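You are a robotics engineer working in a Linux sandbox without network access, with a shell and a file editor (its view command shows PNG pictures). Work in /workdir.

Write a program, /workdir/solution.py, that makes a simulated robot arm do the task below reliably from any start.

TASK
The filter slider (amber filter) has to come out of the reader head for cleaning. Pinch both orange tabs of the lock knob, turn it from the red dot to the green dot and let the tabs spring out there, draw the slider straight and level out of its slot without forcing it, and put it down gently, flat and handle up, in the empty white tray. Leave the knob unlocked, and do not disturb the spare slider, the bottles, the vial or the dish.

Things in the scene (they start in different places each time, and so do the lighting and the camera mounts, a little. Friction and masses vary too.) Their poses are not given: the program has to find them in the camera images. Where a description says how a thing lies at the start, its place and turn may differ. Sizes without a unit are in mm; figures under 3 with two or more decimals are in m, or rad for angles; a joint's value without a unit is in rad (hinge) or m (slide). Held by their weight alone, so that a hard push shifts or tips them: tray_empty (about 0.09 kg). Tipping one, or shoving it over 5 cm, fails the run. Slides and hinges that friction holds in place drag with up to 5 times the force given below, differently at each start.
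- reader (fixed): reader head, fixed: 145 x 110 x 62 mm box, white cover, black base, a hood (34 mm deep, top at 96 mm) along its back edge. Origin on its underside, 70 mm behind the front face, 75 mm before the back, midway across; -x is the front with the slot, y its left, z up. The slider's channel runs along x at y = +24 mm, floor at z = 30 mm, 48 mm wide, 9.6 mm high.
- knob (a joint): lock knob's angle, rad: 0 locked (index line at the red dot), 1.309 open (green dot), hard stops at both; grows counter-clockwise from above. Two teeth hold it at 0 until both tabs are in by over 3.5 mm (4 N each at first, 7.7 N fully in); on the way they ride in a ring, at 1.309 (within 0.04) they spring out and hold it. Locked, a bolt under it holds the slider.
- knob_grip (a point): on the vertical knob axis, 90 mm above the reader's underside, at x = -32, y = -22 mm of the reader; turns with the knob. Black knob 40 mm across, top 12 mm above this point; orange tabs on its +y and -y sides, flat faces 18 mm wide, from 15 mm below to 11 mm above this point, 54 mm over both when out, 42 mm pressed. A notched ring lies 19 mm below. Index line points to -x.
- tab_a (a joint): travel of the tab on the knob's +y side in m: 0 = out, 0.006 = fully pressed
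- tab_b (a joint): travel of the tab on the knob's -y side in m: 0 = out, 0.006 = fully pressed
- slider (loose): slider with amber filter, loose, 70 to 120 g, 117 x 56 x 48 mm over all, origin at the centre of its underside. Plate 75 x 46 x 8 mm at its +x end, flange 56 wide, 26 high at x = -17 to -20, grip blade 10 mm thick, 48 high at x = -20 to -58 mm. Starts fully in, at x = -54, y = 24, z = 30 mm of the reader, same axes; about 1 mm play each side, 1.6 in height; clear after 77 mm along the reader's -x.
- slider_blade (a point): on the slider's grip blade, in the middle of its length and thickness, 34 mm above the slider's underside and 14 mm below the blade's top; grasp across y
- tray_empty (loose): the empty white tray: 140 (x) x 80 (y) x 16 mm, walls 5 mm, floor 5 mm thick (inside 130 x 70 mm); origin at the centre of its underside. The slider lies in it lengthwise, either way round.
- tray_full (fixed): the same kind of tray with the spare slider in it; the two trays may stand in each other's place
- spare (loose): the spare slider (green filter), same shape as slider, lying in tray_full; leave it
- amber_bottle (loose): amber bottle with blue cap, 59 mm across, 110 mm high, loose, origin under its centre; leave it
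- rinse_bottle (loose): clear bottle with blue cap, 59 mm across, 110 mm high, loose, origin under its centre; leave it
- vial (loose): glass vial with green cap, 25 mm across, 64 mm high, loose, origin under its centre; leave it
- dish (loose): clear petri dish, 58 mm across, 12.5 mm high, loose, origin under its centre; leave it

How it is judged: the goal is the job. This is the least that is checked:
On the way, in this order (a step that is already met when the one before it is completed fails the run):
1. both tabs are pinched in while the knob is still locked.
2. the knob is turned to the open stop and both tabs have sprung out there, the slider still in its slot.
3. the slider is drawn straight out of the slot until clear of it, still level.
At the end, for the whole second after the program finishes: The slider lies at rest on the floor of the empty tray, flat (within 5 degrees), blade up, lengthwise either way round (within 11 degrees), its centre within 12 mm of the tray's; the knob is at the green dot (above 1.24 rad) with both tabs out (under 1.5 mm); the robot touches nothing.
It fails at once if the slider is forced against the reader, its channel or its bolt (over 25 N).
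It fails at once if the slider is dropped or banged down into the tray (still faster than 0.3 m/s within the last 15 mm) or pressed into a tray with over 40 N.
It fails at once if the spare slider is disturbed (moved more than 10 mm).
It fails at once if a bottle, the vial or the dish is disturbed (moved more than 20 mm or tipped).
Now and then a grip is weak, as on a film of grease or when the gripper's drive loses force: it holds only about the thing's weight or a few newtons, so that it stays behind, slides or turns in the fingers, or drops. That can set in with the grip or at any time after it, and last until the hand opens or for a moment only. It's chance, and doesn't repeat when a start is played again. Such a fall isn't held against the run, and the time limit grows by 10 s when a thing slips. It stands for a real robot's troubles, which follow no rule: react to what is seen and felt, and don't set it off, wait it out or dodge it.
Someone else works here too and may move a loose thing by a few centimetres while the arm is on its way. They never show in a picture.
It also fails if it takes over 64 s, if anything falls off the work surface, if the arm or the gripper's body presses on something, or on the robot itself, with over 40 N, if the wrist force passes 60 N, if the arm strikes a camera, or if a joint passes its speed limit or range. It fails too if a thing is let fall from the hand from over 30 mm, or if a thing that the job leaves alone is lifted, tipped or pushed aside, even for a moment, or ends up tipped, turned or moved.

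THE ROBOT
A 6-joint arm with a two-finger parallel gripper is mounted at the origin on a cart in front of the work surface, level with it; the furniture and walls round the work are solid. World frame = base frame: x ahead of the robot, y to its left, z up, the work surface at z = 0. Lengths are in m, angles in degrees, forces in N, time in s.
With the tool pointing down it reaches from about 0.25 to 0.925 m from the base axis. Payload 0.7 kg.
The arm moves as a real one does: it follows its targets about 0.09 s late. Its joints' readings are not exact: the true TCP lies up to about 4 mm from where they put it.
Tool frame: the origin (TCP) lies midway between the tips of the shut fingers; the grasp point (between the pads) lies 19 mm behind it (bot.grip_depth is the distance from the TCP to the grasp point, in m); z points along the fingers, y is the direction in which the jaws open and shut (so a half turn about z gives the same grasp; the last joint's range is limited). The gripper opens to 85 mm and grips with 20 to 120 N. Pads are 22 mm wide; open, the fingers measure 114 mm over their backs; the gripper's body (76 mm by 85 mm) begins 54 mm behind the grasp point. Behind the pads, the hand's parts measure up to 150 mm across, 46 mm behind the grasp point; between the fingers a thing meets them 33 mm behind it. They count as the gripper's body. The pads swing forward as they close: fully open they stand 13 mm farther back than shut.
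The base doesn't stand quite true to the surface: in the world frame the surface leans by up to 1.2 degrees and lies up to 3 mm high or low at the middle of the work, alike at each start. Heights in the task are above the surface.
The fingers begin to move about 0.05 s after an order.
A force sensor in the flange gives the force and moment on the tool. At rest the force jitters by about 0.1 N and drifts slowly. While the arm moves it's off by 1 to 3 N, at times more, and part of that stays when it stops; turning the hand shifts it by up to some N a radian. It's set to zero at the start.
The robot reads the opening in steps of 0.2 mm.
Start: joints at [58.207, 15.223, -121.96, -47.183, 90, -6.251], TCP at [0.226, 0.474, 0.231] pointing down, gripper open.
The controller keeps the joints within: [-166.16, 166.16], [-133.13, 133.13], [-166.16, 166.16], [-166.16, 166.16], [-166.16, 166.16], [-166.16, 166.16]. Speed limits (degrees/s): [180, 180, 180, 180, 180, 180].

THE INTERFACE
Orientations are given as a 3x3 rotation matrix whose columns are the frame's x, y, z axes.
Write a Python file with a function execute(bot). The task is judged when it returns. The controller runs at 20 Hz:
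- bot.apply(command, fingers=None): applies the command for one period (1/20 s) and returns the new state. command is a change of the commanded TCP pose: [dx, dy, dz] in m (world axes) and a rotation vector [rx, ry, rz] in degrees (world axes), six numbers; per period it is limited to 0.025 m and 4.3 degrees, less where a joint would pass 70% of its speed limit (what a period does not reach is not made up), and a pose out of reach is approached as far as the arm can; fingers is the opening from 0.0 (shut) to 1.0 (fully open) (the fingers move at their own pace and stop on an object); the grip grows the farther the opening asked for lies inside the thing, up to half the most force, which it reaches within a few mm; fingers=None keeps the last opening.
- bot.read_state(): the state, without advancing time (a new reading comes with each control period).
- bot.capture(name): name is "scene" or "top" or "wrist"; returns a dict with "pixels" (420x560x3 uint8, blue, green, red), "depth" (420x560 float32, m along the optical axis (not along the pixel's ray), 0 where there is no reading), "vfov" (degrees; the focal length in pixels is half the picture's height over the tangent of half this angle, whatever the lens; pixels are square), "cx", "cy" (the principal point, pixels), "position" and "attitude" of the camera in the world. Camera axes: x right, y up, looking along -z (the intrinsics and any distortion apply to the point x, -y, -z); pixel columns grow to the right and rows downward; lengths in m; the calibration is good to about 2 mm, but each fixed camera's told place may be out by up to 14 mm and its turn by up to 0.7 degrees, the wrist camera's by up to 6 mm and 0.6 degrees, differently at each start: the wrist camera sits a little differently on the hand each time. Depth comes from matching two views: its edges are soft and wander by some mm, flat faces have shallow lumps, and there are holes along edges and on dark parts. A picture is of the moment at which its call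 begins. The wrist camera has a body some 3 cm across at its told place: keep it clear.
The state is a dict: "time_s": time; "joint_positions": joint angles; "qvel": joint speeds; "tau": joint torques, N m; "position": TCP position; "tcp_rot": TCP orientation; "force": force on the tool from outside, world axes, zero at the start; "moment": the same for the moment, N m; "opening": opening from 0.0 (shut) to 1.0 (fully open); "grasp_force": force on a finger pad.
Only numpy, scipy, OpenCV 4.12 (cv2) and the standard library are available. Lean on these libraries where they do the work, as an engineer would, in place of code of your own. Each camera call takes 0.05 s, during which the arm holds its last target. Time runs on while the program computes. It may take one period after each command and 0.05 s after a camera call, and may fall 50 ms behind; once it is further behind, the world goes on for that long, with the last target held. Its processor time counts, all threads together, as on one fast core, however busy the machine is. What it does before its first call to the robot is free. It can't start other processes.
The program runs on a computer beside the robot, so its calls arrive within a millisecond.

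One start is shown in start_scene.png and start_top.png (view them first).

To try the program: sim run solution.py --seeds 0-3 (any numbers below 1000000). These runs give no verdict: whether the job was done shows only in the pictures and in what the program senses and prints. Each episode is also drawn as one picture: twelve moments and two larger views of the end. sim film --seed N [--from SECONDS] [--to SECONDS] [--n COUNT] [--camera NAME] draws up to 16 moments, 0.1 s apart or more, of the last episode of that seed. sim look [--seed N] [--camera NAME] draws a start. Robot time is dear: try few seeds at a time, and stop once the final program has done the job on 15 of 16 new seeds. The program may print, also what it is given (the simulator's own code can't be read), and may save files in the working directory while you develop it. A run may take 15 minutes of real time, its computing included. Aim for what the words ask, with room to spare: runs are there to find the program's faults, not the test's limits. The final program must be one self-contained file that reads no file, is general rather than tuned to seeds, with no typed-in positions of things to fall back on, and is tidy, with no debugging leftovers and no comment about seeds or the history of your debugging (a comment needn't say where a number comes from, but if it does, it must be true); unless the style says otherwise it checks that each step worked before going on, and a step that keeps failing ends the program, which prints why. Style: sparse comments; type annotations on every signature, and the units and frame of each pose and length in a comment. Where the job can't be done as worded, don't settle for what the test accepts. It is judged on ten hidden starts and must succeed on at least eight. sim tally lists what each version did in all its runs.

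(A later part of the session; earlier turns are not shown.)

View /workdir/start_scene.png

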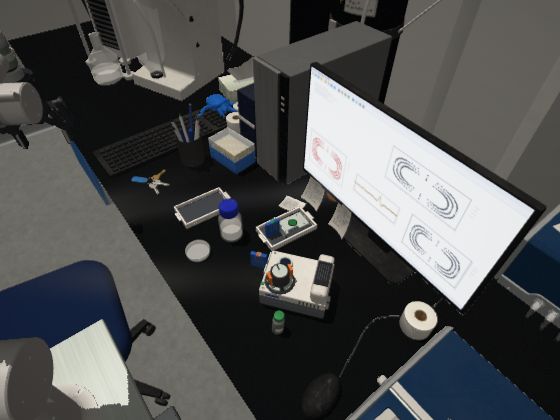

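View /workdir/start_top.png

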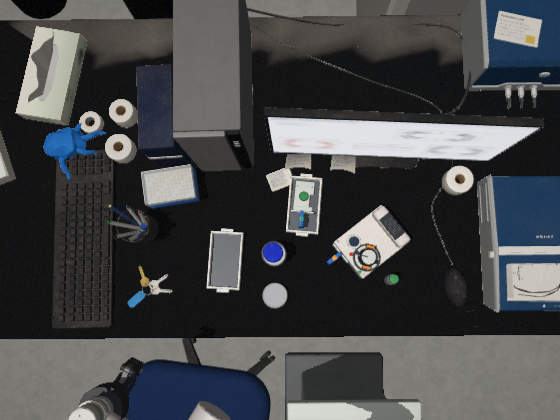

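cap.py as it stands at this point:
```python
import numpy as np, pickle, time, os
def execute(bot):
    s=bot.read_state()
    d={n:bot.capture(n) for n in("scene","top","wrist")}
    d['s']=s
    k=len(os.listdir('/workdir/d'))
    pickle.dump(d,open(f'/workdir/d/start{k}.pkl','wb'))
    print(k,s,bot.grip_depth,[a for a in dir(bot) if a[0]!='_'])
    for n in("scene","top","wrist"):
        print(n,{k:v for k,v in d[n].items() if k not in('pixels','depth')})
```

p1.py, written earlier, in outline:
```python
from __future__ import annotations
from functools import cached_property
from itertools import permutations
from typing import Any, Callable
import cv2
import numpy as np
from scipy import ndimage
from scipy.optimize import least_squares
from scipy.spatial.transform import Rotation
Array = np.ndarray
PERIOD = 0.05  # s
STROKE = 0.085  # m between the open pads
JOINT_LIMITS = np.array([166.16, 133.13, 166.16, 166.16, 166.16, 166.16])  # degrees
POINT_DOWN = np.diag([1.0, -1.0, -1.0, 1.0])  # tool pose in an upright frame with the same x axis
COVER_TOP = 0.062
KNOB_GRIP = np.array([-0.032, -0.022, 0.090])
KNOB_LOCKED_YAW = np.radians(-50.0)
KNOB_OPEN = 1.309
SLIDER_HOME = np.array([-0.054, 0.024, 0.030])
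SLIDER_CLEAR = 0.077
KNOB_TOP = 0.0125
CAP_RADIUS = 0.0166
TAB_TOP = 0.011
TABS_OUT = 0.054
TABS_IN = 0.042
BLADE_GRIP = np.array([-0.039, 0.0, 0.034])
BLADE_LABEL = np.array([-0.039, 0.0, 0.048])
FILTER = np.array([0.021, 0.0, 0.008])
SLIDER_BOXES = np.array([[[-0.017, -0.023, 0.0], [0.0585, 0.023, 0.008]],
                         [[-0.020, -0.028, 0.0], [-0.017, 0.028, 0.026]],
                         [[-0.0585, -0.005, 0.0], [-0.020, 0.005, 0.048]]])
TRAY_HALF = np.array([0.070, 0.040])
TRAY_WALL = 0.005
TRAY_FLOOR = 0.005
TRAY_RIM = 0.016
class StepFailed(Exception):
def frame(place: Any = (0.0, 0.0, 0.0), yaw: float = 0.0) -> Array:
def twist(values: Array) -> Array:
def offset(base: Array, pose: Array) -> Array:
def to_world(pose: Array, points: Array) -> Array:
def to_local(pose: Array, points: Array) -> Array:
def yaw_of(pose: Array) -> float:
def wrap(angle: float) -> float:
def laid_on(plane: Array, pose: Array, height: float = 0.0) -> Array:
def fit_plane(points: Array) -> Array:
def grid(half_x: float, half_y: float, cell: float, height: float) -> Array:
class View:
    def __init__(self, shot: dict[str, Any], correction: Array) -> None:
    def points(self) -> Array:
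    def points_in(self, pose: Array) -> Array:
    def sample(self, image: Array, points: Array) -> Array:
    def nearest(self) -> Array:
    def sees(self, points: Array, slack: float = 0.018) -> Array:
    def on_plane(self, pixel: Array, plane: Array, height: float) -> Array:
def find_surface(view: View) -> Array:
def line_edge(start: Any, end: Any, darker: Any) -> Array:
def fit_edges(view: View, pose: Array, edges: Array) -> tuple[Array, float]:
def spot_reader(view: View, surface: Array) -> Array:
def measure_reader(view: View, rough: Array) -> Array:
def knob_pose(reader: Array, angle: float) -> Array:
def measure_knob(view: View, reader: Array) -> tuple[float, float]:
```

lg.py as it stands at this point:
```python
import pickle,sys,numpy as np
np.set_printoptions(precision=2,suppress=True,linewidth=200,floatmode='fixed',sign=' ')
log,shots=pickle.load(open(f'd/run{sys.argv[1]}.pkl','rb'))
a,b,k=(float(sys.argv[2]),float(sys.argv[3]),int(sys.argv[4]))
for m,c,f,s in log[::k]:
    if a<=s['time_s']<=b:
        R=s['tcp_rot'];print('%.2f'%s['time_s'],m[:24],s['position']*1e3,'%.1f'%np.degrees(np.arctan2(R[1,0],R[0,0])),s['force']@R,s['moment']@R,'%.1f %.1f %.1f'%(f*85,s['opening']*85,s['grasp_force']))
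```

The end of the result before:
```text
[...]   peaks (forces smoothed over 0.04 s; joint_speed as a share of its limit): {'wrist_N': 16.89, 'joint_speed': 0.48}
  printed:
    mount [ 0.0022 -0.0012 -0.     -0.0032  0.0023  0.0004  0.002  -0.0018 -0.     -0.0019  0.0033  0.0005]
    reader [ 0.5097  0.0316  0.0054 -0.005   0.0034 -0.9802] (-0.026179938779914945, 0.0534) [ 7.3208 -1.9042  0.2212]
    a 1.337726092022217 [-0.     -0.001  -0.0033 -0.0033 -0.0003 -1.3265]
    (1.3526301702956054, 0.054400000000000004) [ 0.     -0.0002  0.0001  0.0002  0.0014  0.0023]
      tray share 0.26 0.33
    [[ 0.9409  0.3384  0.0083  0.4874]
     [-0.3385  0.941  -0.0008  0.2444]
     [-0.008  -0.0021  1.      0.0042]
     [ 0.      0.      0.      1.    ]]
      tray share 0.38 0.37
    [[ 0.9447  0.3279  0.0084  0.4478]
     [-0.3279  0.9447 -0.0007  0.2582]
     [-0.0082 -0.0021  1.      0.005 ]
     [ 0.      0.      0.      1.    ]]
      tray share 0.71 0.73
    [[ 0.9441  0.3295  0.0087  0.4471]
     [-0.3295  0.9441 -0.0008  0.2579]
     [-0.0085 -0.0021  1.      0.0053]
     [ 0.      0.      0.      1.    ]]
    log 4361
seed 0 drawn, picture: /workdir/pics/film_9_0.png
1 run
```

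```bash
cd /workdir; python3 lg.py 4361 7.5 27 2 | grep -E "pinch|turn|release|grasp|draw|lower"; cat > sh.py <<'E'
import pickle,sys,numpy as np,cv2
log,shots=pickle.load(open(f'd/run{sys.argv[1]}.pkl','rb'))
a,b=float(sys.argv[2]),float(sys.argv[3])
S=[(i,s) for i,s in enumerate(shots) if a<=s[2]['time_s']<=b]
S=[S[int(i)] for i in np.linspace(0,len(S)-1,min(12,len(S)))]
L=[cv2.putText(s[1]['pixels'].copy(),'%d %.2f'%(i,s[2]['time_s']),(5,20),0,.7,(0,255,255),2) for i,s in S]
L+=[L[0]*0]*(-len(L)%3)
cv2.imwrite('a.png',np.vstack([np.hstack(L[i:i+3]) for i in range(0,len(L),3)]))
E
python3 sh.py 4361 10 40
```

View /workdir/a.png

View /workdir/pics/film_9_0.png

```text
7.53 pinch [ 474.45   45.87   84.22] -106.2 [15.17 -2.95 -3.22] [ 0.04  0.70  0.13] 50.6 51.4 4.3
7.63 pinch [ 474.54   45.86   84.48] -106.2 [15.44 -2.78 -3.77] [-0.00  0.76  0.13] 49.2 50.0 4.8
7.73 pinch [ 474.63   45.85   84.71] -106.2 [15.33 -2.70 -4.64] [-0.04  0.82  0.14] 47.8 48.6 5.2
7.83 pinch [ 474.74   45.75   84.95] -106.2 [13.65 -2.47 -5.27] [-0.07  0.46  0.13] 46.4 47.2 5.7
7.93 pinch [ 474.82   45.74   85.17] -106.2 [13.54 -2.85 -5.37] [-0.10  0.49  0.14] 45.0 45.8 6.2
8.03 pinch [ 474.90   45.73   85.40] -106.2 [14.62 -2.20 -5.60] [-0.14  0.58  0.14] 43.6 44.4 6.7
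8.13 pinch [ 474.97   45.72   85.61] -106.2 [14.54 -2.41 -5.35] [-0.17  0.63  0.13] 42.2 43.0 7.2
8.23 pinch [ 474.84   45.76   85.76] -106.2 [ 14.88   2.48 -10.88] [-1.04  0.66  0.13] 40.8 41.8 9.9
8.33 pinch [ 474.72   45.78   86.12] -106.2 [ 15.59   4.55 -12.31] [-1.48  0.63  0.16] 39.4 40.6 22.0
8.43 pinch [ 474.70   45.78   86.55] -106.2 [ 15.16   4.30 -11.57] [-1.33  0.58  0.15] 38.0 39.5 37.3
8.53 pinch [ 474.65   45.78   86.78] -106.2 [13.48  0.59 -7.47] [-0.74  0.42  0.14] 38.0 39.0 46.2
8.63 pinch [ 474.60   45.78   86.82] -106.2 [13.19 -2.25 -3.89] [-0.19  0.28  0.13] 38.0 39.0 45.9
8.73 turn [ 474.56   45.77   86.84] -106.2 [12.16 -5.32 -3.44] [ 0.37  0.15  0.15] 38.0 39.0 45.8
8.83 turn [ 474.50   45.76   86.85] -105.6 [11.80 -7.82 -1.76] [ 1.03  0.04  0.24] 38.0 39.0 45.7
8.93 turn [ 474.49   45.76   86.86] -104.5 [12.32 -7.82 -1.52] [ 1.22  0.05  0.25] 38.0 39.0 45.6
9.03 turn [ 474.49   45.76   86.86] -102.5 [13.26 -9.12 -2.58] [ 1.29  0.10  0.27] 38.0 39.0 45.7
9.13 turn [ 474.49   45.75   86.86] -99.3 [12.48 -9.44 -2.13] [ 1.39  0.12  0.27] 38.0 39.0 45.7
9.23 turn [ 474.49   45.76   86.86] -95.4 [12.74 -8.99 -1.11] [ 1.50  0.21  0.27] 38.0 39.0 45.8
9.33 turn [ 474.50   45.76   86.86] -91.4 [ 13.18 -10.41  -1.02] [ 1.64  0.29  0.26] 38.0 39.0 45.8
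9.43 turn [ 474.56   45.76   86.84] -87.4 [13.30 -6.18 -4.57] [ 1.10  0.37  0.26] 38.0 39.0 46.1
9.53 turn [ 474.59   45.76   86.82] -83.4 [14.12 -5.74 -4.92] [ 0.93  0.42  0.27] 38.0 39.0 46.2
9.63 turn [ 474.62   45.76   86.81] -79.4 [14.32 -4.36 -6.87] [ 0.70  0.42  0.28] 38.0 39.0 46.4
9.73 turn [ 474.62   45.77   86.84] -75.4 [14.30 -4.90 -2.84] [ 1.03  0.52  0.27] 38.0 39.0 45.8
9.83 turn [ 474.64   45.77   86.84] -71.4 [13.74 -4.11 -3.87] [ 0.94  0.52  0.27] 38.0 39.0 45.8
9.93 turn [ 474.67   45.77   86.84] -67.4 [13.11 -1.95 -3.19] [ 0.83  0.55  0.28] 38.0 39.0 45.8
10.03 turn [ 474.68   45.78   86.84] -63.4 [12.01 -3.20 -2.12] [ 0.82  0.51  0.26] 38.0 39.0 45.8
10.13 turn [ 474.70   45.79   86.84] -59.4 [13.57 -2.98 -2.47] [ 0.82  0.52  0.27] 38.0 39.0 45.8
10.23 turn [ 474.72   45.79   86.83] -55.4 [11.90 -0.61 -4.05] [ 0.72  0.50  0.26] 38.0 39.0 45.8
10.33 turn [ 474.74   45.80   86.84] -51.4 [13.02 -1.17 -3.05] [ 0.75  0.49  0.27] 38.0 39.0 45.7
10.43 turn [ 474.75   45.81   86.84] -47.4 [12.53 -0.97 -3.05] [ 0.77  0.49  0.26] 38.0 39.0 45.7
10.53 turn [ 474.76   45.83   86.84] -43.4 [12.69  0.41 -3.81] [ 0.67  0.53  0.24] 38.0 39.0 45.7
10.63 turn [ 474.77   45.85   86.84] -39.9 [13.63  0.92 -3.44] [ 0.67  0.57  0.24] 38.0 39.0 45.7
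10.73 turn [ 474.77   45.86   86.84] -37.4 [12.04  1.11 -2.98] [ 0.66  0.56  0.23] 38.0 39.0 45.6
10.83 turn [ 474.81   45.86   86.83] -35.8 [10.31  2.33 -4.54] [ 0.46  0.34  0.22] 38.0 39.0 45.9
10.93 turn [ 474.84   45.87   86.82] -34.8 [ 9.41  3.01 -3.73] [ 0.30  0.13  0.21] 38.0 39.0 45.9
11.03 turn [ 474.85   45.88   86.82] -34.1 [ 8.68  3.61 -4.12] [ 0.20  0.00  0.21] 38.0 39.0 45.9
11.13 turn [ 474.88   45.88   86.82] -33.5 [ 7.54  4.93 -4.17] [ 0.07 -0.17  0.22] 38.0 39.0 46.0
11.23 turn [ 474.90   45.88   86.82] -32.9 [ 6.07  4.69 -3.74] [-0.03 -0.32  0.22] 38.0 39.0 45.9
11.33 turn [ 474.92   45.88   86.83] -32.3 [ 4.79  6.23 -3.24] [-0.18 -0.53  0.21] 38.0 39.0 45.9
11.43 turn [ 474.94   45.89   86.84] -31.8 [ 4.54  5.81 -2.23] [-0.26 -0.63  0.21] 38.0 39.0 45.8
11.53 turn [ 474.95   45.89   86.84] -31.2 [ 4.00  6.38 -2.33] [-0.29 -0.70  0.21] 38.0 39.0 45.6
11.63 turn [ 474.95   45.89   86.85] -30.7 [ 3.50  6.66 -3.07] [-0.32 -0.79  0.48] 38.0 39.0 45.5
11.73 turn [ 474.94   45.90   86.87] -30.2 [ 4.36  6.10 -1.86] [-0.30 -0.82  0.76] 38.0 39.0 45.3
11.83 turn [ 474.94   45.90   86.88] -29.8 [ 3.53  6.01 -1.11] [-0.27 -0.83  0.94] 38.0 39.0 45.4
11.93 turn [ 474.94   45.90   86.88] -29.7 [ 4.00  5.70 -1.22] [-0.27 -0.83  0.97] 38.0 39.0 45.4
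12.03 release [ 474.55   45.88   86.53] -29.6 [ 10.88   4.88  11.51] [-0.13  0.60  0.23] 68.0 44.9 5.9
12.13 release [ 475.09   45.86   86.86] -29.6 [ 9.31  4.97  1.34] [-0.17  0.33  0.10] 68.0 59.4 0.0
12.23 release [ 476.17   45.84   87.56] -29.6 [ 8.84  4.69  0.39] [-0.16  0.30  0.10] 68.0 67.9 0.0
12.33 release [ 476.36   45.84   87.75] -29.6 [ 8.48  4.46  0.03] [-0.16  0.29  0.09] 68.0 67.9 0.0
12.43 release [ 476.48   45.83   87.87] -29.6 [ 8.13  4.81  0.36] [-0.16  0.28  0.09] 68.0 67.9 0.0
15.58 grasp [ 477.88  122.51   50.74] -56.2 [12.31  3.77 -0.10] [-0.13  0.43  0.12] 15.0 16.9 0.0
15.68 grasp [ 477.86  122.51   50.73] -56.2 [12.48  3.28 -0.17] [-0.12  0.42  0.12] 13.6 14.3 0.0
15.78 grasp [ 477.85  122.50   50.73] -56.2 [12.39  3.37 -0.11] [-0.11  0.41  0.12] 12.2 12.9 0.0
15.88 grasp [ 477.85  122.50   50.72] -56.2 [ 12.44   3.54   0.02] [-0.12  0.42  0.13] 10.8 11.5 0.0
15.98 grasp [ 477.85  122.50   50.73] -56.2 [ 12.08   2.92   0.08] [-0.09  0.42  0.12] 9.4 10.1 0.6
16.08 grasp [ 477.92  122.51   50.79] -56.2 [11.77  4.28 -2.33] [-0.31  0.35  0.15] 8.0 9.4 34.6
16.18 grasp [ 477.97  122.52   50.83] -56.2 [11.46  4.31 -3.19] [-0.31  0.37  0.15] 6.6 9.2 59.5
16.28 grasp [ 477.97  122.52   50.83] -56.2 [11.15  4.26 -3.01] [-0.31  0.36  0.14] 5.2 9.2 59.5
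16.38 grasp [ 477.97  122.52   50.83] -56.2 [11.38  4.18 -3.46] [-0.32  0.37  0.15] 4.0 9.2 59.5
16.48 grasp [ 477.97  122.52   50.83] -56.2 [11.68  4.17 -3.27] [-0.32  0.36  0.15] 4.0 9.2 59.5
16.58 grasp [ 477.97  122.52   50.83] -56.2 [11.39  4.05 -3.44] [-0.32  0.37  0.16] 4.0 9.2 59.5
16.73 draw [ 477.96  122.51   50.84] -56.2 [11.39  3.88 -2.87] [-0.30  0.41  0.15] 4.0 9.2 59.4
16.83 draw [ 477.65  122.68   50.92] -56.1 [ 12.32   3.20   0.54] [-0.11  0.43  0.12] 4.0 9.2 58.9
16.93 draw [ 476.12  124.38   50.89] -56.2 [ 14.01   3.19   0.10] [-0.14  0.52  0.12] 4.0 9.2 58.9
17.03 draw [ 473.84  127.55   50.90] -56.2 [12.48  3.07 -1.24] [-0.03  0.49  0.10] 4.0 9.2 59.0
17.13 draw [ 471.43  131.13   50.93] -56.1 [12.25  3.40 -0.25] [-0.12  0.44  0.12] 4.0 9.2 58.9
17.23 draw [ 469.16  134.59   50.98] -56.1 [ 13.19   3.71   1.10] [-0.12  0.40  0.13] 4.0 9.2 58.9
17.38 draw [ 466.46  139.00   51.15] -56.1 [ 13.32   3.56   1.77] [-0.12  0.39  0.13] 4.0 9.2 58.9
17.48 draw [ 465.16  141.28   51.32] -56.2 [ 12.94   3.52   2.46] [-0.14  0.42  0.12] 4.0 9.2 58.9
17.58 draw [ 463.00  144.52   51.34] -56.2 [ 12.00   3.29   2.28] [-0.13  0.37  0.12] 4.0 9.2 58.9
17.68 draw [ 460.78  147.90   51.34] -56.2 [ 11.25   3.84   1.37] [-0.12  0.37  0.13] 4.0 9.2 58.9
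17.78 draw [ 458.56  151.31   51.34] -56.2 [ 12.00   3.51   0.86] [-0.10  0.37  0.12] 4.0 9.2 58.9
17.88 draw [ 456.36  154.63   51.35] -56.2 [ 12.32   2.77   1.87] [-0.12  0.38  0.13] 4.0 9.2 58.9
18.03 draw [ 453.44  158.95   51.34] -56.1 [ 12.65   3.09   0.67] [-0.09  0.39  0.12] 4.0 9.2 58.9
18.13 draw [ 452.00  161.22   51.39] -56.2 [ 12.19   3.47   1.56] [-0.10  0.40  0.12] 4.0 9.2 58.9
18.23 draw [ 449.75  164.51   51.37] -56.2 [ 13.00   4.81   1.67] [-0.13  0.37  0.13] 4.0 9.2 58.9
18.33 draw [ 447.49  167.90   51.36] -56.2 [ 13.41   3.39   0.99] [-0.11  0.41  0.12] 4.0 9.2 58.9
18.43 draw [ 445.25  171.25   51.35] -56.2 [ 12.23   3.96   0.40] [-0.11  0.40  0.13] 4.0 9.2 58.9
18.53 draw [ 443.02  174.57   51.35] -56.2 [ 12.33   3.44   0.20] [-0.10  0.38  0.11] 4.0 9.2 58.9
18.68 draw [ 440.10  178.89   51.33] -56.1 [ 11.49   3.63   1.37] [-0.13  0.36  0.11] 4.0 9.2 58.9
18.78 draw [ 438.64  181.16   51.37] -56.2 [ 12.13   2.86   0.72] [-0.10  0.38  0.11] 4.0 9.2 58.9
18.88 draw [ 436.39  184.45   51.35] -56.2 [ 12.91   2.52   1.19] [-0.11  0.40  0.13] 4.0 9.2 58.9
18.98 draw [ 434.12  187.83   51.35] -56.2 [ 12.67   3.60   1.96] [-0.13  0.38  0.13] 4.0 9.2 58.9
19.08 draw [ 431.89  191.19   51.35] -56.2 [ 12.24   3.65   1.78] [-0.10  0.39  0.12] 4.0 9.2 58.9
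19.18 draw [ 429.66  194.51   51.34] -56.2 [ 11.66   4.43   1.06] [-0.13  0.35  0.12] 4.0 9.2 58.9
19.33 draw [ 426.76  198.78   51.32] -56.1 [ 11.81   4.52   2.28] [-0.14  0.34  0.13] 4.0 9.2 58.9
19.43 draw [ 426.59  199.08   51.33] -56.1 [ 12.16   3.94   1.68] [-0.13  0.37  0.12] 4.0 9.2 58.9
19.53 draw [ 426.59  199.08   51.33] -56.1 [ 12.36   3.97   1.99] [-0.14  0.38  0.12] 4.0 9.2 58.9
23.44 lower [ 411.74  271.44   51.73] -19.1 [ 7.74  5.35  0.80] [-0.19  0.23  0.09] 4.0 9.2 58.8
23.54 lower [ 411.86  271.50   50.86] -19.1 [ 8.25  4.96  0.58] [-0.18  0.25  0.09] 4.0 9.2 58.8
23.64 lower [ 411.70  271.42   49.10] -19.1 [ 7.59  5.87  0.99] [-0.20  0.23  0.09] 4.0 9.2 58.8
23.74 lower [ 411.29  271.22   47.33] -19.1 [ 7.92  5.14  1.16] [-0.20  0.24  0.09] 4.0 9.2 58.8
23.84 lower [ 411.29  271.22   45.89] -19.1 [ 8.31  4.99  0.93] [-0.18  0.23  0.09] 4.0 9.2 58.8
23.94 lower [ 411.32  271.23   44.50] -19.1 [ 8.44  4.43  0.85] [-0.17  0.23  0.08] 4.0 9.2 58.8
24.04 lower [ 411.33  271.23   43.12] -19.1 [ 7.79  4.89  1.65] [-0.17  0.25  0.10] 4.0 9.2 58.8
24.14 lower [ 411.33  271.24   41.73] -19.1 [ 8.17  4.96  0.84] [-0.17  0.25  0.09] 4.0 9.2 58.8
24.24 lower [ 411.33  271.24   40.33] -19.1 [ 9.15  5.12  0.64] [-0.18  0.26  0.10] 4.0 9.2 58.8
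24.34 lower [ 411.32  271.23   38.93] -19.1 [ 8.47  6.19  0.18] [-0.18  0.25  0.09] 4.0 9.2 58.8
24.44 lower [ 411.32  271.23   37.54] -19.1 [ 7.45  6.12  0.24] [-0.20  0.23  0.09] 4.0 9.2 58.8
24.54 lower [ 411.31  271.23   36.14] -19.1 [ 7.28  4.92  0.55] [-0.16  0.21  0.08] 4.0 9.2 58.8
24.64 lower [ 411.30  271.22   34.74] -19.1 [ 7.24  4.75  0.60] [-0.16  0.22  0.08] 4.0 9.2 58.8
24.74 lower [ 411.28  271.21   33.33] -19.1 [ 6.65  5.92  0.73] [-0.18  0.20  0.07] 4.0 9.2 58.8
24.84 lower [ 411.26  271.20   31.93] -19.1 [ 8.37  4.85  0.89] [-0.19  0.23  0.09] 4.0 9.2 58.8
24.94 lower [ 411.22  271.18   30.52] -19.1 [ 7.77  4.83  1.33] [-0.16  0.24  0.09] 4.0 9.2 58.8
25.04 lower [ 411.18  271.16   29.11] -19.1 [ 8.18  5.81  1.40] [-0.20  0.24  0.10] 4.0 9.2 58.8
25.14 lower [ 411.12  271.14   27.69] -19.1 [ 8.11  5.63  0.87] [-0.19  0.24  0.08] 4.0 9.2 58.8
25.24 lower [ 411.04  271.15   26.27] -19.1 [ 8.17  6.08  0.67] [-0.19  0.22  0.10] 4.0 9.2 58.8
25.34 lower [ 411.71  271.46   25.80] -19.1 [  4.45   6.95 -11.10] [-0.79 -0.03  0.18] 4.0 9.2 60.6
25.44 lower [ 411.96  271.57   25.78] -19.1 [  5.60   7.25 -11.47] [-0.87  0.02  0.19] 4.0 9.2 60.7
25.59 lower [ 411.96  271.57   25.78] -19.1 [  5.77   7.14 -11.89] [-0.88  0.02  0.19] 24.0 9.2 60.7
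25.69 lower [ 411.67  271.46   25.17] -19.1 [ 7.36  5.52 -0.83] [-0.21  0.27  0.10] 24.0 22.3 0.0
25.79 lower [ 411.55  271.40   24.87] -19.1 [ 7.85  5.20 -0.92] [-0.17  0.28  0.08] 24.0 24.0 0.0
25.89 lower [ 411.41  271.33   24.73] -19.1 [ 7.68  4.99 -0.80] [-0.17  0.27  0.09] 24.0 24.0 0.0
```

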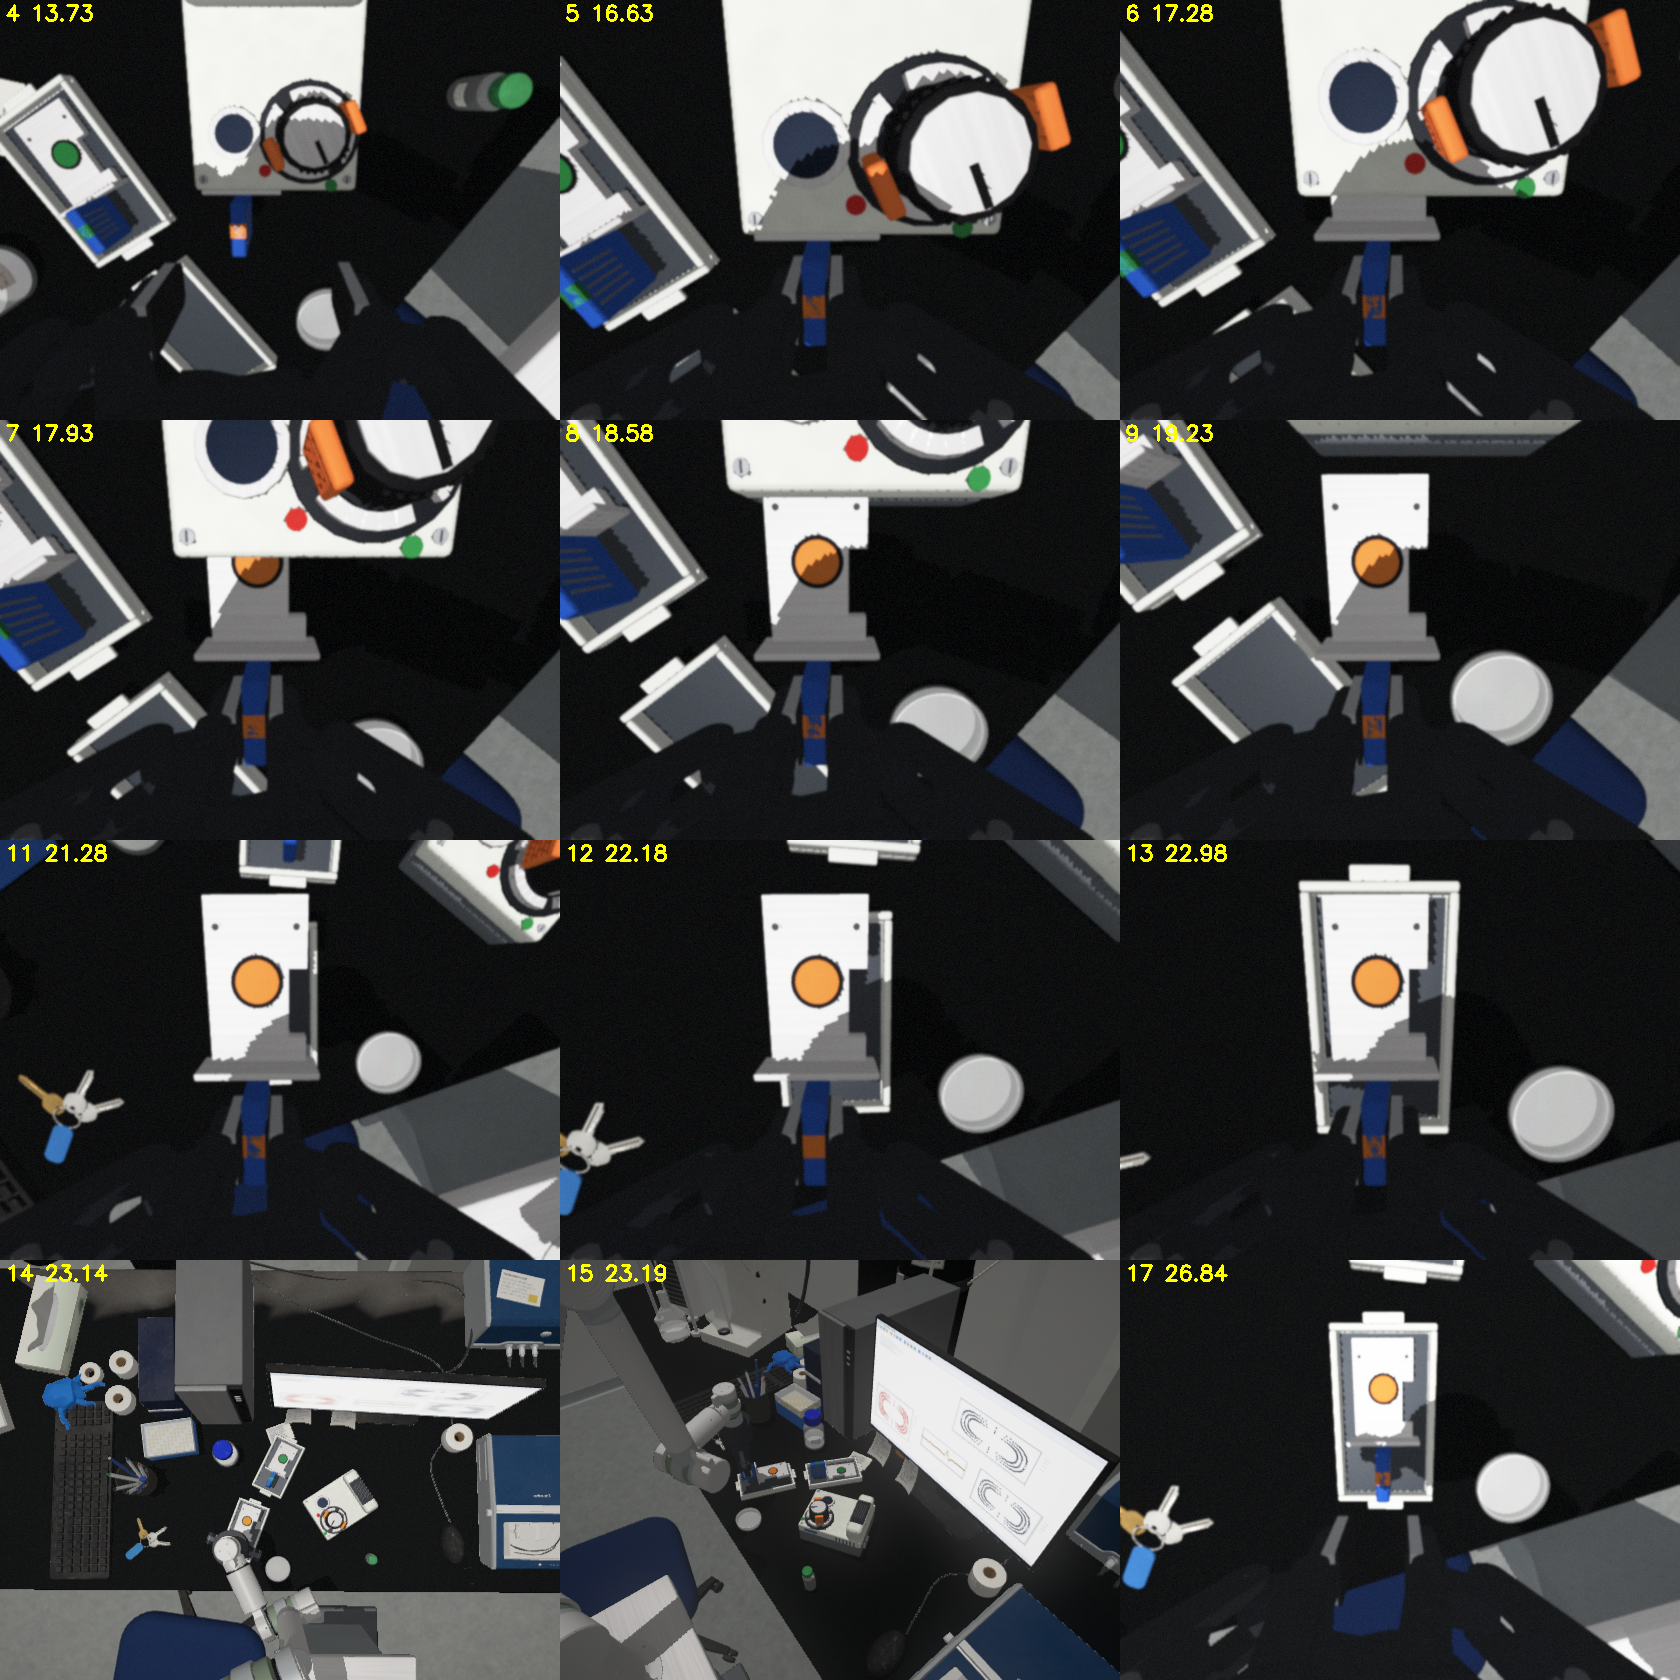

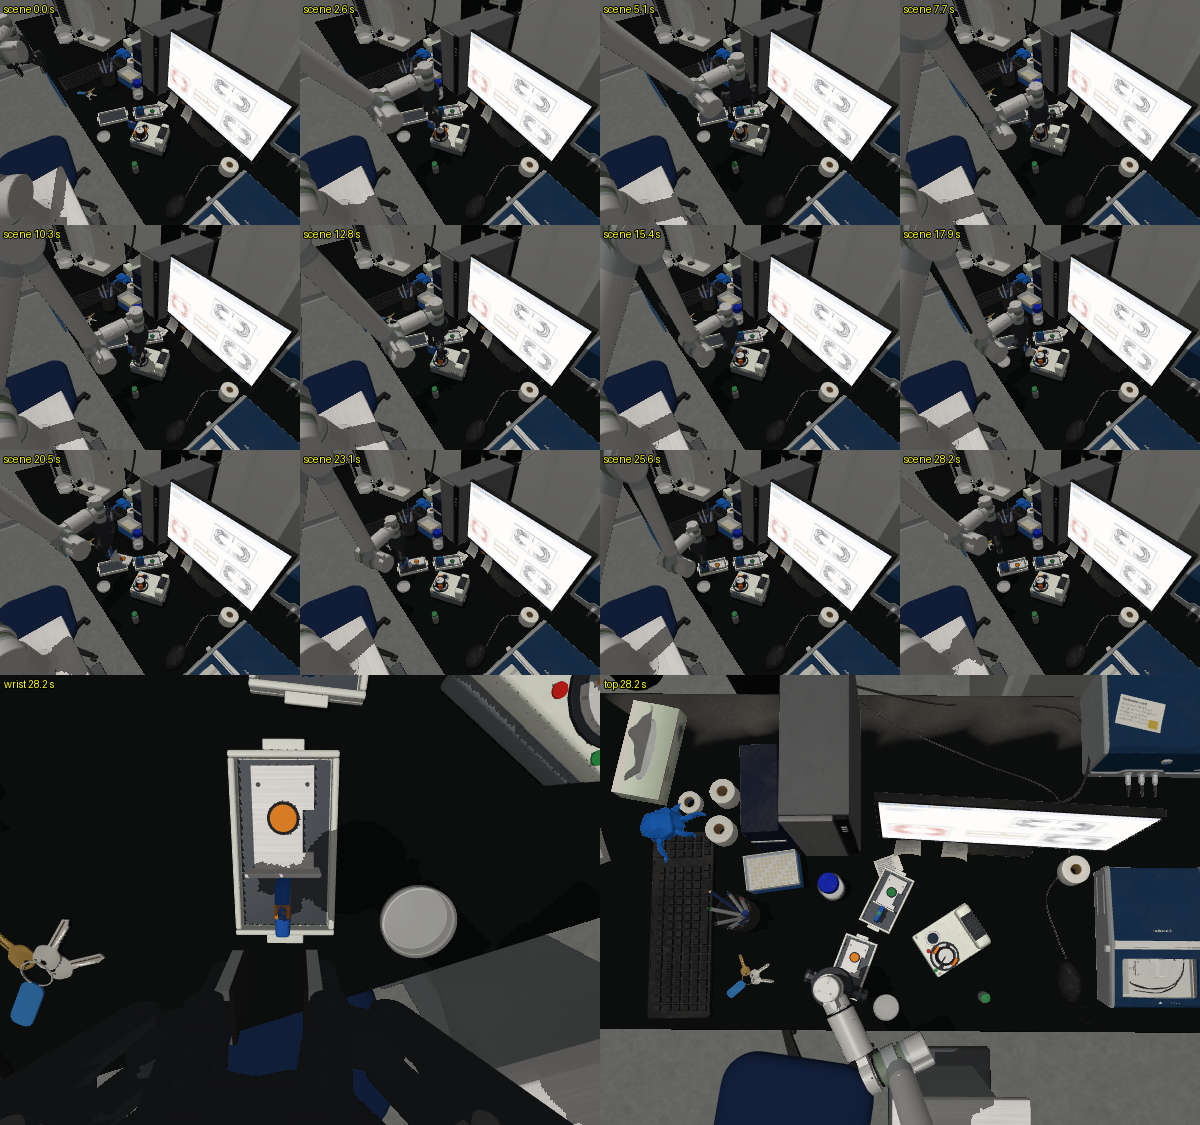

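```bash
cd /workdir; cat > cap.py <<'E'
import pickle
def execute(bot):
    c=bot.capture('top');k='%04d'%(int(c['position'][0]*1e6)%10000);print(k)
    pickle.dump({'top':c},open(f'/workdir/d/start_{k}.pkl','wb'))
E
sim run cap.py --seeds 6-25 | grep -E "^seed|^    [0-9]" | paste - - | awk '{printf "%s%s ",$2,$NF}'; echo; cat > t2.py <<'E'
from p1 import *
import pickle,glob,time
np.set_printoptions(precision=3,suppress=True,linewidth=170)
log,shots=pickle.load(open('d/run4361.pkl','rb'))
mount=twist(np.array([0.0022,-0.0012,0,-0.0032,0.0023,0.0004]))
for i in (11,17):
    n,c,s=shots[i];T=frame(s['position']);T[:3,:3]=s['tcp_rot'];v=View(c,T@mount@np.linalg.inv(T))
    P=v.points_in(T@POINT_DOWN);m=(v.grey<60)&(abs(P[...,0])<.05)
    for z in np.arange(0,.1,.01):
        q=P[m&(abs(P[...,2]-z-.005)<.005)]
        if len(q)>20: print(round(z,2),np.percentile(q[:,1],[.5,99.5]),np.percentile(q[:,0],99).round(3))
n,c,s=shots[11];T=frame(s['position']);T[:3,:3]=s['tcp_rot'];v=View(c,T@mount@np.linalg.inv(T))
S=T@POINT_DOWN@frame(-BLADE_GRIP+(0,0,.0187));P=v.points_in(S)
n,l,st,ce=cv2.connectedComponentsWithStats(v.orange.astype('u1'))
for i in range(1,n):
    if st[i,4]>50: print(st[i,4],np.nanmedian(P[l==i],0)*1e3,v.on_plane(ce[i],S,np.nanmedian(P[l==i][:,2]))*1e3)
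q=P[(v.grey>200)&(abs(P[...,2]-.008)<.004)];print(np.percentile(q,[.2,50,99.8],axis=0)*1e3)
L=[]
for f in sorted(glob.glob('d/start*')):
    d=pickle.load(open(f,'rb'))
    v=View(d['top'],np.eye(4));s=find_surface(v);r=spot_reader(v,s);tr,sc=spot_tray(v,s@frame((.55,0,0)),.3,.6)
    H=v.points_in(s)[...,2];n,l,st,ce=cv2.connectedComponentsWithStats((v.blue).astype('u1'))
    B=np.array([to_world(s,v.on_plane(ce[i],s,.11)) for i in range(1,n) if 150<st[i,4]<450 and .09<np.nanmedian(H[l==i])<.12])
    b=to_local(tr,B);b=b[np.hypot(b[:,0]+.039,b[:,1]).argmin()]
    print(f[7:-4],r[:2,3],np.degrees(yaw_of(r)).round(),tr[:2,3],np.degrees(yaw_of(tr)).round(),round(sc,2),'bottle',b[:2],to_local(r,B)[:,:2].ravel())
    im=d['top']['pixels'].copy()
    for p in(r,tr):
        q=to_local(v.pose,p[:3,3]);cv2.circle(im,tuple((q[:2]/q[2]*v.focal+v.centre).astype(int)),4,(0,0,255),-1)
    L.append(cv2.putText(im[125:350,160:470].copy(),f[7:-4],(2,220),0,.5,(0,255,255)))
L=L[6:];cv2.imwrite('a.png',np.vstack([np.hstack(L[i:i+5]) for i in range(0,20,5)]))
E
python3 t2.py 2>&1 | grep -v -i warn
```

View /workdir/a.png

```text
6:9446 7:3441 8:3834 9:7829 10:8420 11:1474 12:5560 13:8670 14:3499 15:2836 16:6802 17:0947 18:1806 19:4150 20:5444 21:7650 22:5888 23:0915 24:3310 25:8120 
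0.0 [-0.033  0.094] 0.018
0.01 [-0.053  0.055] 0.019
0.02 [-0.051  0.072] 0.019
0.03 [-0.046  0.049] 0.019
0.04 [-0.045  0.061] 0.013
0.05 [-0.044  0.047] 0.013
0.06 [-0.052  0.052] 0.016
0.07 [-0.057  0.052] 0.017
0.08 [-0.062  0.053] 0.017
0.09 [-0.063  0.047] 0.019
0.0 [-0.045  0.059] 0.009
0.01 [-0.042  0.068] 0.01
0.02 [-0.046  0.076] 0.01
0.03 [-0.075  0.081] 0.01
0.04 [-0.065  0.063] 0.013
0.05 [-0.054  0.052] 0.012
0.06 [-0.057  0.055] 0.016
0.07 [-0.059  0.055] 0.017
0.08 [-0.063  0.053] 0.017
0.09 [-0.064  0.047] 0.019
841 [  93.327 -168.147  -57.984] [  93.898 -168.693  -57.984]
1712 [22.299 -1.01   8.975] [22.205 -0.962  8.975]
575 [-103.26   231.912 -144.314] [-102.078  232.579 -144.314]
87 [-38.382   2.51   48.673] [-38.609   2.468  48.673]
188 [-37.376  -4.141  48.507] [-38.169  -3.885  48.507]
[[-15.048 -23.159   4.247]
 [ 36.862   4.983   8.065]
 [ 58.613  22.022  10.064]]
0 [ 0.535 -0.139] -54.0 [0.517 0.365] -15.0 0.87 bottle [-0.045 -0.323] [-0.102  0.266 -0.25   0.004]
1 [ 0.559 -0.069] -38.0 [0.525 0.297] -0.0 0.78 bottle [ 0.005 -0.129] [ 0.037  0.118 -0.17   0.168]
2 [ 0.577 -0.074] -26.0 [0.647 0.178] 0.0 0.72 bottle [-0.024 -0.099] [-0.026  0.157 -0.224  0.239]
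3 [0.518 0.031] -57.0 [0.457 0.26 ] -21.0 0.79 bottle [0.158 0.107] [-0.161  0.254]
4 [ 0.554 -0.055] -48.0 [0.48 0.37] -12.0 0.73 bottle [ 0.054 -0.122] [ 0.003  0.141 -0.25   0.161]
5 [ 0.605 -0.062] -55.0 [0.567 0.14 ] -0.0 0.76 bottle [-0.121  0.092] [-0.331  0.038]
_0915 [ 0.52  -0.041] -54.0 [0.6   0.162] -6.0 0.79 bottle [-0.141 -0.008] [ 0.006  0.125 -0.206  0.074]
_0947 [ 0.492 -0.093] -45.0 [0.587 0.242] 3.0 0.74 bottle [-0.133 -0.001] [-0.024  0.215 -0.256  0.207]
_1474 [0.562 0.062] -56.0 [0.6   0.237] -0.0 0.91 bottle [ 0.063 -0.115] [ 0.007  0.117 -0.331 -0.005]
_1806 [0.579 0.04 ] -54.0 [0.575 0.275] 9.0 0.83 bottle [-0.136 -0.053] [ 0.002  0.125 -0.207 -0.012]
_2836 [ 0.578 -0.119] -57.0 [0.56  0.235] 15.0 0.68 bottle [-0.133 -0.023] [-0.133  0.177 -0.326  0.047]
_3310 [0.514 0.049] -41.0 [0.42 0.3 ] -3.0 0.74 bottle [-0.039 -0.211] [ 0.076  0.131 -0.136 -0.063]
_3441 [ 0.577 -0.05 ] -50.0 [0.573 0.25 ] -9.0 0.75 bottle [-0.031 -0.099] [-0.055  0.129 -0.191  0.095]
_3499 [0.54  0.046] -29.0 [0.642 0.155] -18.0 0.74 bottle [-0.208 -0.16 ] [-0.137 -0.052]
_3834 [0.595 0.054] -32.0 [0.412 0.235] -9.0 0.68 bottle [0.145 0.126] [ 0.041 -0.113 -0.165  0.231]
_4150 [0.611 0.025] -55.0 [0.637 0.183] -3.0 0.67 bottle [-0.141  0.049] [-0.239  0.03 ]
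_5444 [ 0.544 -0.158] -40.0 [0.427 0.342] -9.0 0.92 bottle [ 0.049 -0.104] [-0.068  0.245  0.158 -0.293 -0.315  0.245]
_5560 [0.514 0.074] -53.0 [0.547 0.233] 0.0 0.71 bottle [ 0.111 -0.091] [ 0.034  0.155 -0.315  0.048]
_5888 [ 0.526 -0.131] -37.0 [0.562 0.237] -18.0 0.76 bottle [-0.076 -0.095] [-0.027  0.21  -0.235  0.201]
_6802 [ 0.564 -0.093] -45.0 [0.522 0.16 ] 9.0 0.76 bottle [-0.07   0.118] [-0.047  0.144 -0.344  0.163]
_7650 [0.607 0.062] -54.0 [0.472 0.382] 6.0 0.8 bottle [-0.002 -0.129] [-0.044  0.129 -0.228  0.013]
_7829 [0.557 0.02 ] -35.0 [0.517 0.367] -18.0 0.8 bottle [ 0.013 -0.128] [ 0.063  0.136 -0.181  0.145]
_8120 [ 0.529 -0.147] -44.0 [0.457 0.292] 18.0 0.88 bottle [-0.149 -0.125] [-0.033  0.214 -0.317  0.074]
_8420 [ 0.625 -0.048] -53.0 [0.615 0.2  ] -6.0 0.73 bottle [-0.133 -0.002] [-0.077  0.132 -0.294  0.041]
_8670 [0.546 0.025] -49.0 [0.6   0.265] 12.0 0.82 bottle [-0.147  0.038] [ 0.001  0.182 -0.25   0.089]
_9446 [ 0.502 -0.112] -45.0 [0.45  0.245] 15.0 0.68 bottle [-0.139 -0.155] [-0.012  0.251 -0.224  0.019]
```

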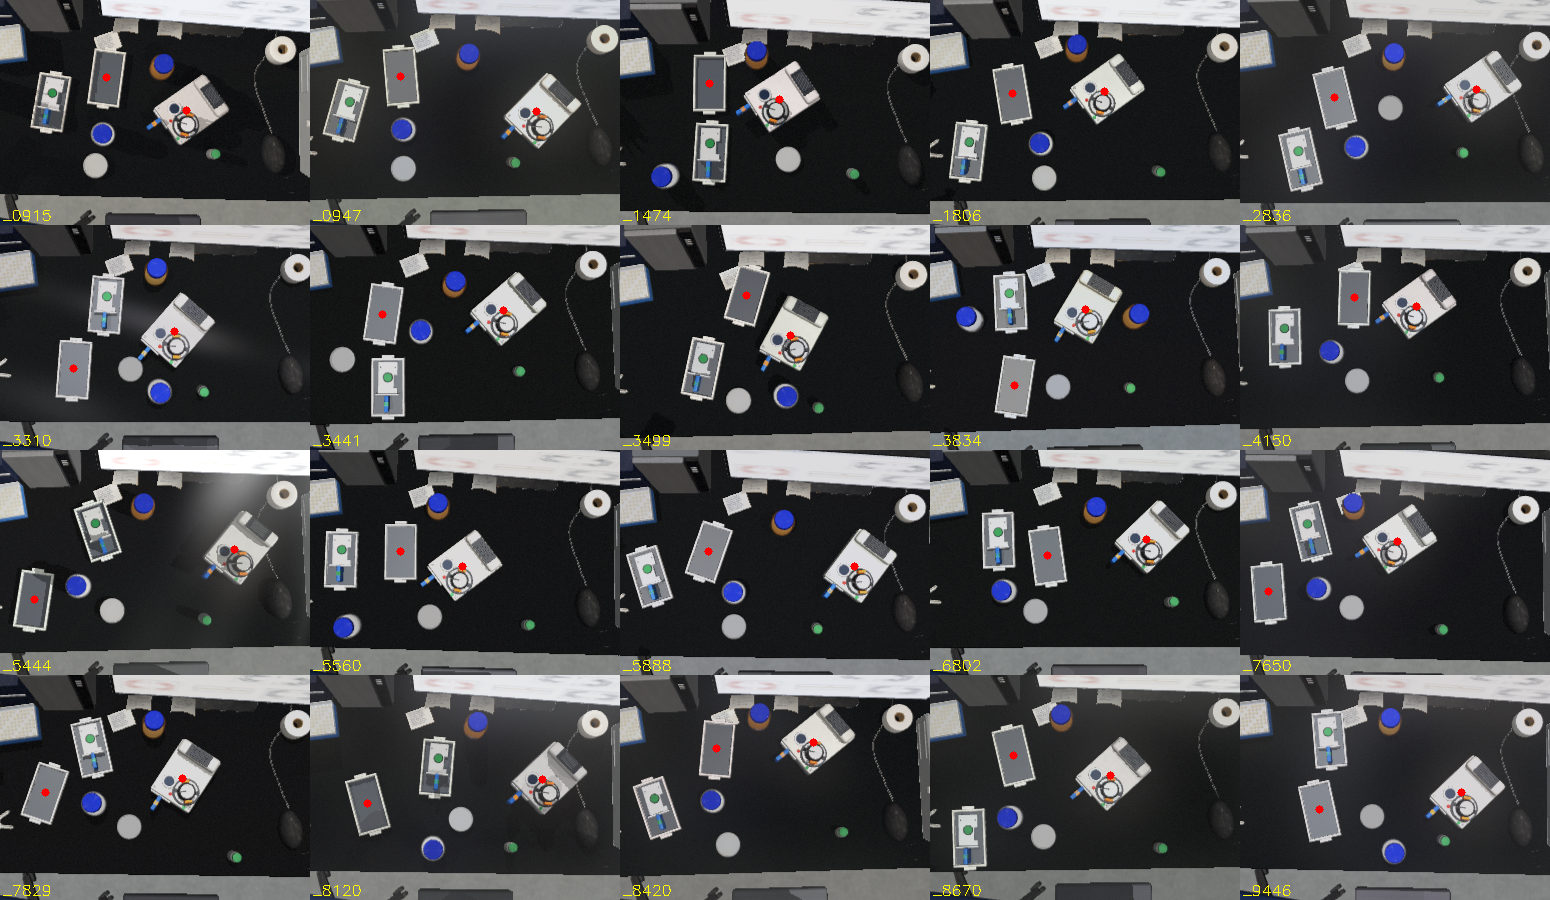

